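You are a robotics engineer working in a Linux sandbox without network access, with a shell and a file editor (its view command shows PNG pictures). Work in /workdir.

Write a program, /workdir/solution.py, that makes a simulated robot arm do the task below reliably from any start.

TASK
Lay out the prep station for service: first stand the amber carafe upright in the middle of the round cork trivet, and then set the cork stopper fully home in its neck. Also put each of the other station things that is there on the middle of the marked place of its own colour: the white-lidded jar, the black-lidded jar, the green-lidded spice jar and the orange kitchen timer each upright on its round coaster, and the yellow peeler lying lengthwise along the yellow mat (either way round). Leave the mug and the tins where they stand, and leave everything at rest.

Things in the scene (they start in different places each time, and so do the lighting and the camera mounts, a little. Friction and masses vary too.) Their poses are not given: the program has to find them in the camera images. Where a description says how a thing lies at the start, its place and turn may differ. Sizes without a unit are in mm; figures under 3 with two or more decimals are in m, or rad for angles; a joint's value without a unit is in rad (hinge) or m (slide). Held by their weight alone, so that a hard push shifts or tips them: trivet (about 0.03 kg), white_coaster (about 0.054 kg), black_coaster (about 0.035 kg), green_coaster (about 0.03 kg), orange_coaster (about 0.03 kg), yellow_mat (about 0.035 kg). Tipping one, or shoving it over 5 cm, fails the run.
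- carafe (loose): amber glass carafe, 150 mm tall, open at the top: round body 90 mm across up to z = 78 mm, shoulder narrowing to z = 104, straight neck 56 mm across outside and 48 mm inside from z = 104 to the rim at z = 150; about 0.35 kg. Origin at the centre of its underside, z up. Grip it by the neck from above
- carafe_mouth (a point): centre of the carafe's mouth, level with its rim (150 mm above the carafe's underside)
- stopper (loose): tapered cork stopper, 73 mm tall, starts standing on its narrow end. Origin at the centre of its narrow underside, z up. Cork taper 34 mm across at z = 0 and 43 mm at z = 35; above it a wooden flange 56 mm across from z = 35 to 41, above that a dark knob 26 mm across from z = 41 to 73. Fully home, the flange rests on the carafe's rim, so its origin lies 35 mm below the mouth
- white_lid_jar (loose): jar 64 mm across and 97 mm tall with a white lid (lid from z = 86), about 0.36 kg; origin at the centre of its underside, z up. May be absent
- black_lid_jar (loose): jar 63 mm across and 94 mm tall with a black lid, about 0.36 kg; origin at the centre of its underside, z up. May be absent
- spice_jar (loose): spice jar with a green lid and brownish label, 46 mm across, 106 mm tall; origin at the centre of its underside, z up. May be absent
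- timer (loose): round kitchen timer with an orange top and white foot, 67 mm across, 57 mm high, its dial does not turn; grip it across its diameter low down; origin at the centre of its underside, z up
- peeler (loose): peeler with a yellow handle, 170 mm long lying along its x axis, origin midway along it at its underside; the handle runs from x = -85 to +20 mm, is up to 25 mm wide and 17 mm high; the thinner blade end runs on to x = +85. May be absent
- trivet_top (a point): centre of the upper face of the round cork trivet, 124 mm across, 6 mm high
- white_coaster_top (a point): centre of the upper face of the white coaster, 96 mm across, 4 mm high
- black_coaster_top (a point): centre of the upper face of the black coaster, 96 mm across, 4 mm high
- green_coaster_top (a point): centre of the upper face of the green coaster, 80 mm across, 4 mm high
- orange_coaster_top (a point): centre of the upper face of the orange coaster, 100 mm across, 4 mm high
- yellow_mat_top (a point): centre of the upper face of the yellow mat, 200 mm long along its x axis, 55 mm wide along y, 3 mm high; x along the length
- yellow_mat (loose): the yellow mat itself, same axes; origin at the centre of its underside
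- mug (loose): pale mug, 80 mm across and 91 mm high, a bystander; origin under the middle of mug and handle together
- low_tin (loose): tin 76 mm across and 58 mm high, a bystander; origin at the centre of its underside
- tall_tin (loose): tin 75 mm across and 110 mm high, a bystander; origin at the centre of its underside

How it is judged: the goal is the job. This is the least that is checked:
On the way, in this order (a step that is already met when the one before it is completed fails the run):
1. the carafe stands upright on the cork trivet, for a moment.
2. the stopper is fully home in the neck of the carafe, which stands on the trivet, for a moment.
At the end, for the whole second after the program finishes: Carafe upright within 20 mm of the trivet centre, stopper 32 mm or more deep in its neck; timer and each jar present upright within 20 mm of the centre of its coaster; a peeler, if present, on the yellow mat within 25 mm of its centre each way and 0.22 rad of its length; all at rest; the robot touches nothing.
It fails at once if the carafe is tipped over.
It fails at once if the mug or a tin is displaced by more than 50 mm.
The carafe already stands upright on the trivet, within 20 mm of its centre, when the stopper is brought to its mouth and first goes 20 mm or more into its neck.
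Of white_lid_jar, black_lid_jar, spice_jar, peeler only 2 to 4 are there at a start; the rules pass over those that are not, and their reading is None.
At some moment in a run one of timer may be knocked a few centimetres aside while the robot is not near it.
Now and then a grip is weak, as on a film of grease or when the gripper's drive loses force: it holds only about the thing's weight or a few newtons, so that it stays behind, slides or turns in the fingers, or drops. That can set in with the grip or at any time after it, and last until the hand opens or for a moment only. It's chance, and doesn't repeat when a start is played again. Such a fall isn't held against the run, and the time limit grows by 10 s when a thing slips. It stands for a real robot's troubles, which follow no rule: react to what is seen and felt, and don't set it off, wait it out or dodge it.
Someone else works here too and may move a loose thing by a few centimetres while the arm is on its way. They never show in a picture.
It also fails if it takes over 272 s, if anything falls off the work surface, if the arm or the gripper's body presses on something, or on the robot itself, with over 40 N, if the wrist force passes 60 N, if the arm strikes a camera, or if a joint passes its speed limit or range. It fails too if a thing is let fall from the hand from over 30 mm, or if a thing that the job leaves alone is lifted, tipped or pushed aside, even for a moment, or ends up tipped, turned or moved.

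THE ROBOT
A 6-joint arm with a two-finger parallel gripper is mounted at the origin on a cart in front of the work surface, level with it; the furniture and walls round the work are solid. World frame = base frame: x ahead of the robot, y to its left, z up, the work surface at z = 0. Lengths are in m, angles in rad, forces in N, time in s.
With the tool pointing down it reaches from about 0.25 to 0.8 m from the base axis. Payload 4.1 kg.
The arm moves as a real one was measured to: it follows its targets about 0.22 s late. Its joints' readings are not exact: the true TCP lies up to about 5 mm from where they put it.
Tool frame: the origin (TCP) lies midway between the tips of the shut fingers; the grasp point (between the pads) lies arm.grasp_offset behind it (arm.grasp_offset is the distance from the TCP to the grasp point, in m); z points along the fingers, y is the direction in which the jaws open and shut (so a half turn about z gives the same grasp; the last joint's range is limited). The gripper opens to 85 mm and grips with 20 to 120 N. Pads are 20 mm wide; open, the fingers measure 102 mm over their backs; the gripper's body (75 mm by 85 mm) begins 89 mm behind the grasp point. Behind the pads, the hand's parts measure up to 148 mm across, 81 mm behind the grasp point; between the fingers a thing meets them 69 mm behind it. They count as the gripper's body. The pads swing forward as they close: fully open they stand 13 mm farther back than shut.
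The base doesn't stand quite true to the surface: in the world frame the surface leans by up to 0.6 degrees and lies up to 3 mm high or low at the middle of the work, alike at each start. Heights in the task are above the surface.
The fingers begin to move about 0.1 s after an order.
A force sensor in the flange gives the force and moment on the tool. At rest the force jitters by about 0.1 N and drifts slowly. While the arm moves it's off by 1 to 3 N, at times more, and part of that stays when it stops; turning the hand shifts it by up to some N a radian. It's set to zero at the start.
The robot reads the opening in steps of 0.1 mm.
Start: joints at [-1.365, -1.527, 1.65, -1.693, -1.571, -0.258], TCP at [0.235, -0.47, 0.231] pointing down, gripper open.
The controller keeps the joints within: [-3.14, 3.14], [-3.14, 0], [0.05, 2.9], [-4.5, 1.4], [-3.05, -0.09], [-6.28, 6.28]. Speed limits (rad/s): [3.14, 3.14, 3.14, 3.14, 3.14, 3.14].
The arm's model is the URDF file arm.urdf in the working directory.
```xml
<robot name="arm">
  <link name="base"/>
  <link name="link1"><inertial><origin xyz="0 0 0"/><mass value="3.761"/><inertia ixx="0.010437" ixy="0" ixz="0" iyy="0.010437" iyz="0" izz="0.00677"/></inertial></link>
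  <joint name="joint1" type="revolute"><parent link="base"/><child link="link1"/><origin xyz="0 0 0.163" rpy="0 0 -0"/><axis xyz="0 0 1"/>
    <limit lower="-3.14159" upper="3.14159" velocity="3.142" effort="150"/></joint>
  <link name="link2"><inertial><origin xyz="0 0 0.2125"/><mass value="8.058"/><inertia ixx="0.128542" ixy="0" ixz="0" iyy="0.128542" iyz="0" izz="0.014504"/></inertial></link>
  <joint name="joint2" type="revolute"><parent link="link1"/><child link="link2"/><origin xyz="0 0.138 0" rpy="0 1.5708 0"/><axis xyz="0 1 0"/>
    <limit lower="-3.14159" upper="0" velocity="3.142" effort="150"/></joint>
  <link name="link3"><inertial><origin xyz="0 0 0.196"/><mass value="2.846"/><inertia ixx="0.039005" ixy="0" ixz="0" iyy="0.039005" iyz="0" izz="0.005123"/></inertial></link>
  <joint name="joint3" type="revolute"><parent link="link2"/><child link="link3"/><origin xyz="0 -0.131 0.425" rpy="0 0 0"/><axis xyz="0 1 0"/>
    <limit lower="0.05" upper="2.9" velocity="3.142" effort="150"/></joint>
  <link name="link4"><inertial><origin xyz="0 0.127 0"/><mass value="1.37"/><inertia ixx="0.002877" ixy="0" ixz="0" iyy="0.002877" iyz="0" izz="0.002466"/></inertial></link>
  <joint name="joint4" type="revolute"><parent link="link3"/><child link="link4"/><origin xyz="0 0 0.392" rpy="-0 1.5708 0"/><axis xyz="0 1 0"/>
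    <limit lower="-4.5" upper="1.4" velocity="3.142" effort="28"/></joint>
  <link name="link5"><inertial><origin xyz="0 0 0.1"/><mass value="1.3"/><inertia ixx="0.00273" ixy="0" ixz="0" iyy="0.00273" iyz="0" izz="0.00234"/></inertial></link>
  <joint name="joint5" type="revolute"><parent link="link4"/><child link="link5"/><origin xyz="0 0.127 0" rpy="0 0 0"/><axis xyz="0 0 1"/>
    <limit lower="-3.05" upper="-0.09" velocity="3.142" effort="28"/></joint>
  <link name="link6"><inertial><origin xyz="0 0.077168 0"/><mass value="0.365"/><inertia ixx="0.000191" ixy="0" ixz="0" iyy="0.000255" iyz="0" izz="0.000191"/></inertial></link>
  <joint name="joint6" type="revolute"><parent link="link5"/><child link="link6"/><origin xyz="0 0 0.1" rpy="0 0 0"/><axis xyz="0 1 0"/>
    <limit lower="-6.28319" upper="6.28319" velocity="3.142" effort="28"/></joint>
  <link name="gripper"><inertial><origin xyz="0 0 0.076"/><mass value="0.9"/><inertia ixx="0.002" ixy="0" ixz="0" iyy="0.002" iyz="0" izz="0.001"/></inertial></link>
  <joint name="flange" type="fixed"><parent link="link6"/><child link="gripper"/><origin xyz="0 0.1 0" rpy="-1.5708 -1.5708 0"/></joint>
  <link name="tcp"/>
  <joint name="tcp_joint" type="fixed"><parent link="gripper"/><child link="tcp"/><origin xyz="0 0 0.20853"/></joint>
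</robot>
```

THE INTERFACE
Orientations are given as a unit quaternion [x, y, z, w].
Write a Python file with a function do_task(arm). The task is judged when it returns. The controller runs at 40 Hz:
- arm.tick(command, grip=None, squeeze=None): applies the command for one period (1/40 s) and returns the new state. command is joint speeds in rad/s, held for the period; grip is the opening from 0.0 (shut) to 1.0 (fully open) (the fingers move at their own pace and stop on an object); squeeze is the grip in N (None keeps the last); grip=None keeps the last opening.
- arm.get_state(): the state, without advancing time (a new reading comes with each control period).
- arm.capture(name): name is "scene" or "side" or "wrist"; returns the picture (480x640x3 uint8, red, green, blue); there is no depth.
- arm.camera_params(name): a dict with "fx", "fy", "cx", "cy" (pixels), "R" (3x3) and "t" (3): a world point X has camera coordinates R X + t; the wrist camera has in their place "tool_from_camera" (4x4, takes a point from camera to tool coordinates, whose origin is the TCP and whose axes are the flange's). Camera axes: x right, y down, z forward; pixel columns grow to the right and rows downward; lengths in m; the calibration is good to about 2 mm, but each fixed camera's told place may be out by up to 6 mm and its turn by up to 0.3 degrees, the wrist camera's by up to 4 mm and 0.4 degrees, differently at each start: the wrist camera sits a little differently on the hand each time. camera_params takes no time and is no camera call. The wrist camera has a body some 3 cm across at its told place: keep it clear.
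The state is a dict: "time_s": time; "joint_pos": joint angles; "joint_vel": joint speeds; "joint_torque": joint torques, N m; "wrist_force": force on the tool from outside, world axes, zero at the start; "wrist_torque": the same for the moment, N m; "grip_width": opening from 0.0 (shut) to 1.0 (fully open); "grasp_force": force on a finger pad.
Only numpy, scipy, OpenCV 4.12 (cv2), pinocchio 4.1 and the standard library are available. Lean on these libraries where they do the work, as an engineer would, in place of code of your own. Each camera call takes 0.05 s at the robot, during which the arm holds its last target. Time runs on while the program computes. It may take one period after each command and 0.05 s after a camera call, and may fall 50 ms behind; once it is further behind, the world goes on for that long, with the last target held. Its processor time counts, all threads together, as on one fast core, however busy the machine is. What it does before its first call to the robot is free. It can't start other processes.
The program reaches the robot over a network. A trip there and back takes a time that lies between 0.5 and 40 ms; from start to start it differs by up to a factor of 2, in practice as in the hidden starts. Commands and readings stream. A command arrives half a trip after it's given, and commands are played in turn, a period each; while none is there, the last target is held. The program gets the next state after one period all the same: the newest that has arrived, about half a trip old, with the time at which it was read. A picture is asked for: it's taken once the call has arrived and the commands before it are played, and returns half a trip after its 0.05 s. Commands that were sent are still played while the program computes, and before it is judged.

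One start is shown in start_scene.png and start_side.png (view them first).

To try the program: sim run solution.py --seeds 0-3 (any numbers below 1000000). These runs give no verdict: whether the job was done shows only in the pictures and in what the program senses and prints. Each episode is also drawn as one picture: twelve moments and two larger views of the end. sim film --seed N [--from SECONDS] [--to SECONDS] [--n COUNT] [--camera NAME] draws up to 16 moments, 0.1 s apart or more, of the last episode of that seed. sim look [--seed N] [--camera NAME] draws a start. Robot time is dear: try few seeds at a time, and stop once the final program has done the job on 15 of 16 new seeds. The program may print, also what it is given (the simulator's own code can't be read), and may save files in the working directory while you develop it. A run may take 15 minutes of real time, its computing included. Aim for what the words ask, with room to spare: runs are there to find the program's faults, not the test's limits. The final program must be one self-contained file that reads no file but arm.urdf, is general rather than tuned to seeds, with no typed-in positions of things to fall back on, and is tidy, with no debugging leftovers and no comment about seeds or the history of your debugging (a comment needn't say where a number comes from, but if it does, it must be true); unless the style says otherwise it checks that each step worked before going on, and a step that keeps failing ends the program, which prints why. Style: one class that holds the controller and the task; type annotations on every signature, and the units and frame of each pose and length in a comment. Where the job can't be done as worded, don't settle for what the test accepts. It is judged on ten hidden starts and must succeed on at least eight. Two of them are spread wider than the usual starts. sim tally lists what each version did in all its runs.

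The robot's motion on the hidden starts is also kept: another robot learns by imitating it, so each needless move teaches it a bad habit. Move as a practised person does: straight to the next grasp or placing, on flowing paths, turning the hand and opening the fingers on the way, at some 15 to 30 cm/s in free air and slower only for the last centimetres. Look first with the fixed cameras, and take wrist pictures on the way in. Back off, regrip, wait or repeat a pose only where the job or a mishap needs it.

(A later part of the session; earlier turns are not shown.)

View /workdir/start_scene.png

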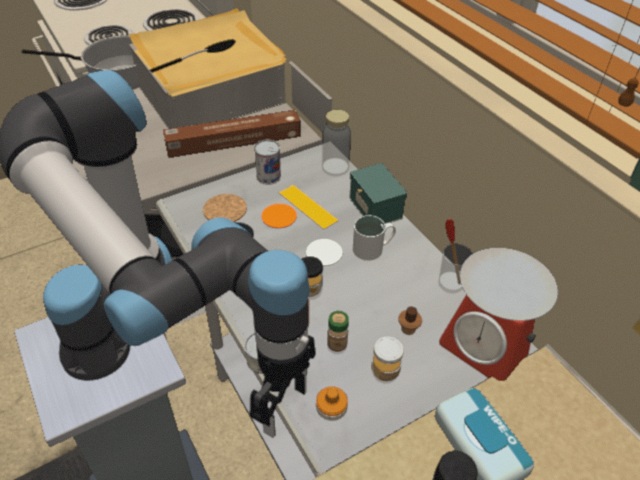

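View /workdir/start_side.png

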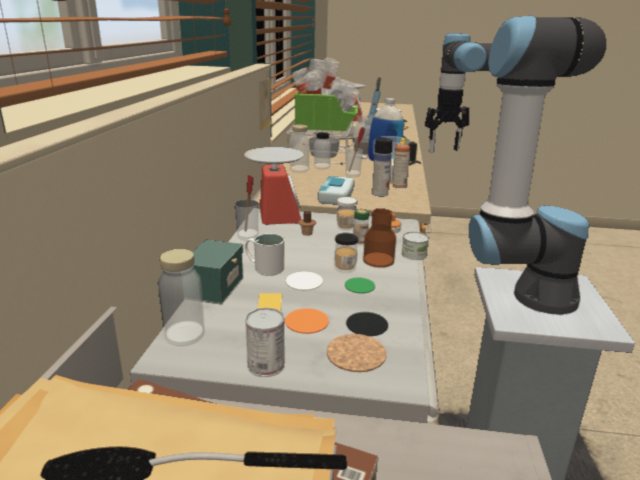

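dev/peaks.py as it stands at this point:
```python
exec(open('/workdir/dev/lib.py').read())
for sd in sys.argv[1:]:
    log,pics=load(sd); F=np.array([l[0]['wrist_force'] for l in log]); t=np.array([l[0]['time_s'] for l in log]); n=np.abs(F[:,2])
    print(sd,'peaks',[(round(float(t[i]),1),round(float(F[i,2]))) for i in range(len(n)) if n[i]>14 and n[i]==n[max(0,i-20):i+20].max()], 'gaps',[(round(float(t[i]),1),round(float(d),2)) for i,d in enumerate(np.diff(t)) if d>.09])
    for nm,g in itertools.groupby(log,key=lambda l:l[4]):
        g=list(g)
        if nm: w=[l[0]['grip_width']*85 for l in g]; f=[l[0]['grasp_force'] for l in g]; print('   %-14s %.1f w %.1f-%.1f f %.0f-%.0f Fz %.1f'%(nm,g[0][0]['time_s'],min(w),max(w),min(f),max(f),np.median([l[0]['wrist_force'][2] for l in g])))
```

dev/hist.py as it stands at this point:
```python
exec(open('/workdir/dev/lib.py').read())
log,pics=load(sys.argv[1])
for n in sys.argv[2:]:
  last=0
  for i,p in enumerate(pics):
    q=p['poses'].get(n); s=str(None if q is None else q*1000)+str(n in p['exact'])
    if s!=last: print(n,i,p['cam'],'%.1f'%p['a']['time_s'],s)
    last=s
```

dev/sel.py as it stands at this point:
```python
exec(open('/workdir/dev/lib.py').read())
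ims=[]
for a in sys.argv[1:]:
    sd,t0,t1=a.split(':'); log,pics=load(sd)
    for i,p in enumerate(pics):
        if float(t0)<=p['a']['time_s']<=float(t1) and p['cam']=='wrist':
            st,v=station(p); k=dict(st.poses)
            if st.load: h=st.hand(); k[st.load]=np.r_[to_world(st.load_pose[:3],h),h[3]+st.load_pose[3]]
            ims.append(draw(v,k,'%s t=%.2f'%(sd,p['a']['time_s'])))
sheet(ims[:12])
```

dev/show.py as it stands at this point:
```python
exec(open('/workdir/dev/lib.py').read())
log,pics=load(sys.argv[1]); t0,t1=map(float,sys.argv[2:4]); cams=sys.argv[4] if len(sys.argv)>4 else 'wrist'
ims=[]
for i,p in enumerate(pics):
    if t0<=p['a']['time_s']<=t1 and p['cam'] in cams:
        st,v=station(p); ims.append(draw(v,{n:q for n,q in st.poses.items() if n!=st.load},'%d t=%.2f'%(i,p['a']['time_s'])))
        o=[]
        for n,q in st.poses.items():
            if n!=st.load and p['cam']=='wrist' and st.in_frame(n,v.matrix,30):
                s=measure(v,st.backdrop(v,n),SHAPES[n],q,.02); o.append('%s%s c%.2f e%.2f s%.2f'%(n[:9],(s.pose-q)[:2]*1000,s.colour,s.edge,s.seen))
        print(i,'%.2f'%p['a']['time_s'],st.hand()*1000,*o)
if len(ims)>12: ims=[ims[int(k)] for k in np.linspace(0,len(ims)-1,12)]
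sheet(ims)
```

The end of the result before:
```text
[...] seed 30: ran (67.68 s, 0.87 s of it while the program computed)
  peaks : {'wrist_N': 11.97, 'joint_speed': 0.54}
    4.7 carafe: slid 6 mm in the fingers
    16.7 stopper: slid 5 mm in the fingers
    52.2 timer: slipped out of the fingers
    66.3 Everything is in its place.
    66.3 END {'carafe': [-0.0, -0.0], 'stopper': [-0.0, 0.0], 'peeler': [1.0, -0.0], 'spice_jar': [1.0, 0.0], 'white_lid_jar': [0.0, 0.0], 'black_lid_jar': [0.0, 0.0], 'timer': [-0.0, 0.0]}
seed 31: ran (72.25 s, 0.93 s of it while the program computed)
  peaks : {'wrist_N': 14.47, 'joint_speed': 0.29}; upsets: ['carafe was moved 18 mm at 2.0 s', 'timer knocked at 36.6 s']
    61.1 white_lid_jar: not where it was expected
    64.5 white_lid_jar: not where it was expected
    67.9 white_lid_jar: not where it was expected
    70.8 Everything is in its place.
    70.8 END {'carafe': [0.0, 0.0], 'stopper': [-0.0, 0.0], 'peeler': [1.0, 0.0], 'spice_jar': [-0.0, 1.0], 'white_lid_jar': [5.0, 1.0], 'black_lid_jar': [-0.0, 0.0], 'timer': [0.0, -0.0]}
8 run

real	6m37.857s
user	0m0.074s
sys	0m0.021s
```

```bash
cd /workdir; sed -n '/seed 28: ran/,/seed 29/p;/seed 30: ran/,/seed 31/p' dev/last.txt; python dev/peaks.py 24 25 26 28 29 30| grep -E 'peaks|white|timer'; python dev/hist.py 31 white_lid_jar white_coaster | tail -22; python dev/sel.py 28:41:44 28:46:48 28:60:62 30:50.5:53.5; cp pics/w.png pics/a.png; python dev/show.py 31 57 65 wristsceneside
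```

View /workdir/pics/a.png

View /workdir/pics/w.png

```text
seed 28: ran (74.08 s, 0.82 s of it while the program computed)
  peaks (forces smoothed over 0.04 s; joint_speed as a share of its limit): {'wrist_N': 28.11, 'joint_speed': 0.36}; upsets: ['timer knocked at 46.1 s']
  printed:
    KEY 48581855
    1.0 carafe
    5.0 carafe: slid 44 mm in the fingers
    5.0 carafe: slipped out of the fingers
    7.3 carafe
    12.9 carafe touch [-0.2  0.  -2.7] [ 0.  57.2 61.7]
    13.3   off [-0.2  0.8]
    13.3 stopper
    22.6 stopper touch [-0.   0.  -3.4] [ 0.  66.7 75.1]
    23.0   off [-0.5  0.2]
    23.0 black_lid_jar
    29.1 black_lid_jar touch [-0.3  0.  -2.8] [ 0.  73.9 71.4]
    29.4   off [ 0.3 -0.2]
    29.4 timer
    38.6 timer touch [-0.1 -0.  -2.9] [ 0.  61.  60.6]
    38.9   off [-0.1 -0. ]
    38.9 peeler
    42.8 peeler: the fingers met something on the way in
    46.0 peeler
    47.4 peeler: the fingers met something on the way in
    50.6 timer
    56.9 timer touch [ 0.3  0.  -3.4] [-2.  50.2 48.8]
    57.3   off [ 2.1 -0.2]
    57.3 peeler
    61.2 peeler: the fingers met something on the way in
    64.4 peeler
    69.3 peeler touch [-0.   0.  -3.4] [ 0.  67.7 74.4]
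    69.7   off [-0.8  0.2]
    72.7 Everything is in its place.
    72.7 END {'carafe': [-0.0, 1.0], 'stopper': [-0.0, 0.0], 'peeler': [-1.0, 0.0], 'black_lid_jar': [0.0, -0.0], 'timer': [2.0, -0.0]}
seed 29: ran (64.87 s, 0.93 s of it while the program computed)
seed 30: ran (67.68 s, 0.87 s of it while the program computed)
  peaks (forces smoothed over 0.04 s; joint_speed as a share of its limit): {'wrist_N': 11.97, 'joint_speed': 0.54}
  printed:
    KEY 51083285
    1.1 carafe
    4.7 carafe: slid 6 mm in the fingers
    9.1 carafe touch [-0.1 -0.  -9.1] [ 6.  54.8 58.3]
    9.4   off [-0.1 -0. ]
    9.4 stopper
    16.7 stopper: slid 5 mm in the fingers
    20.3 stopper touch [  0.    0.  -14.4] [ 5.  61.  70.6]
    20.6   off [-0.5  0.3]
    20.6 spice_jar
    26.5 spice_jar touch [ 0.   0.  -3.1] [ 0.  73.9 69.2]
    26.8   off [0.6 0.2]
    26.8 white_lid_jar
    32.5 white_lid_jar touch [-0.2  0.  -2.8] [ 0.  56.8 54.4]
    32.9   off [0.3 0.3]
    32.9 black_lid_jar
    39.5 black_lid_jar touch [-0.1  0.1 -2.9] [ 0.  71.7 62.6]
    39.8   off [0.4 0.3]
    39.8 peeler
    46.8 peeler touch [-0.   0.  -2.6] [ 0.  60.1 38.2]
    47.1   off [ 0.6 -0.1]
    47.1 timer
    52.2 timer: slipped out of the fingers
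    55.8 timer
    62.6 timer touch [-0.   0.  -2.8] [ 0.  64.5 61.8]
    63.0   off [-0.  0.]
    66.3 Everything is in its place.
    66.3 END {'carafe': [-0.0, -0.0], 'stopper': [-0.0, 0.0], 'peeler': [1.0, -0.0], 'spice_jar': [1.0, 0.0], 'white_lid_jar': [0.0, 0.0], 'black_lid_jar': [0.0, 0.0], 'timer': [-0.0, 0.0]}
seed 31: ran (72.25 s, 0.93 s of it while the program computed)
24 peaks [(4.2, 23)] gaps [(0.3, 0.87)]
   white_lid_jar  37.8 w 62.0-62.0 f 26-28 Fz -3.9
   timer          53.5 w 65.7-65.8 f 26-28 Fz -1.1
25 peaks [(3.8, 18), (32.6, 17)] gaps [(0.3, 0.88)]
   white_lid_jar  36.5 w 62.0-62.1 f 25-28 Fz -4.0
   timer          55.0 w 65.7-65.7 f 28-28 Fz -0.8
26 peaks [] gaps [(0.3, 0.88)]
   white_lid_jar  18.8 w 60.9-62.6 f 7-36 Fz -4.1
   timer          46.7 w 65.7-65.7 f 28-28 Fz -1.4
28 peaks [(42.8, 32), (47.5, 31), (54.6, 21), (61.3, 30), (66.0, 26)] gaps [(0.3, 0.79)]
   timer          33.9 w 65.7-65.7 f 28-28 Fz -1.1
   timer          54.8 w 66.3-66.4 f 25-27 Fz -0.9
29 peaks [(27.5, 15)] gaps [(0.3, 0.91)]
   white_lid_jar  38.5 w 62.0-62.1 f 26-27 Fz -2.7
   timer          53.8 w 65.7-65.8 f 27-27 Fz -1.2
30 peaks [] gaps [(0.3, 0.89)]
   white_lid_jar  29.6 w 62.0-62.1 f 25-28 Fz -4.4
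   timer          51.4 w 32.4-66.6 f 0-15 Fz -0.7
   timer          58.3 w 65.7-65.7 f 27-28 Fz -1.2
white_lid_jar 52 wrist 28.9 [ 612.2 -338.9   -0.7    0. ]False
white_lid_jar 59 wrist 33.6 [ 613.1 -342.1   -0.7    0. ]False
white_lid_jar 60 wrist 34.0 [ 609.9 -343.2   -0.7    0. ]True
white_lid_jar 75 wrist 44.3 [ 609.1 -347.8   -0.8    0. ]True
white_lid_jar 76 wrist 44.7 [ 611.4 -341.4   -0.7    0. ]True
white_lid_jar 77 scene 45.5 [ 612.2 -341.2   -0.7    0. ]True
white_lid_jar 86 scene 50.0 [437.3 150.    4.2 392.7]True
white_lid_jar 89 wrist 51.9 [442.  152.4   4.3 392.7]True
white_lid_jar 103 scene 60.0 [440.7 137.3   4.2 392.7]False
white_lid_jar 106 scene 61.6 [442.3 150.7   4.3 392.7]True
white_lid_jar 108 scene 63.4 [440.1 129.3   4.2 392.7]False
white_lid_jar 111 scene 65.1 [442.5 151.3   4.3 392.7]True
white_lid_jar 113 scene 66.8 [439.6 129.5   4.2 392.7]False
white_lid_jar 116 scene 68.5 [442.1 151.    4.3 392.7]True
white_coaster 0 wrist 0.0 NoneFalse
white_coaster 3 wrist 1.7 [440.5 139.6   0.2   0. ]False
white_coaster 9 wrist 4.6 [439.9 143.3   0.2   0. ]False
white_coaster 18 wrist 10.2 [437.5 152.1   0.3   0. ]True
white_coaster 83 wrist 48.3 [438.8 152.2   0.3   0. ]True
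white_coaster 84 wrist 48.7 [439.4 150.    0.3   0. ]True
white_coaster 85 wrist 49.1 [438.1 149.6   0.2   0. ]True
white_coaster 86 scene 50.0 [437.5 150.    0.2   0. ]True
101 58.21 [432.4   3.1 132.7 392.8  -0.5]
102 58.32 [432.2   3.2 134.3 392.8  -0.3]
103 59.97 [432.1   3.2 135.  392.7  -0. ]
104 60.07 [432.1   3.2 135.  392.8  -0. ]
105 60.99 [433.7  23.1 137.7 392.1   0.1] orange_co[0. 0.] c0.67 e0.72 s1.00 black_coa[ 0.6 -2.7] c0.33 e0.83 s0.50 white_coa[0.6 1.1] c0.39 e0.66 s0.65 timer[-0.2 -1.7] c0.14 e0.44 s1.00 black_lid[-1.8  0.5] c0.46 e0.71 s0.68 white_lid[ 1.7 12.4] c0.60 e0.50 s1.00
106 61.65 [435.5  45.4 142.6 392.3  -0.1]
107 61.75 [435.5  45.  142.7 392.3  -0.1]
108 63.40 [435.4  44.6 142.7 392.4  -0.1]
109 63.50 [435.5  44.7 142.7 392.4  -0.1]
110 64.42 [436.7  62.8 142.9 391.9  -0. ] orange_co[ 0.  -0.7] c0.61 e0.76 s0.98 black_coa[-0.2 -2.7] c0.44 e0.80 s0.69 white_coa[-15.4   9.2] c0.23 e0.45 s0.60 timer[ 0.2 -2.4] c0.15 e0.48 s1.00 black_lid[-1.6 -0.8] c0.35 e0.71 s0.54 white_lid[ 1.9 20.2] c0.52 e0.55 s1.00
```

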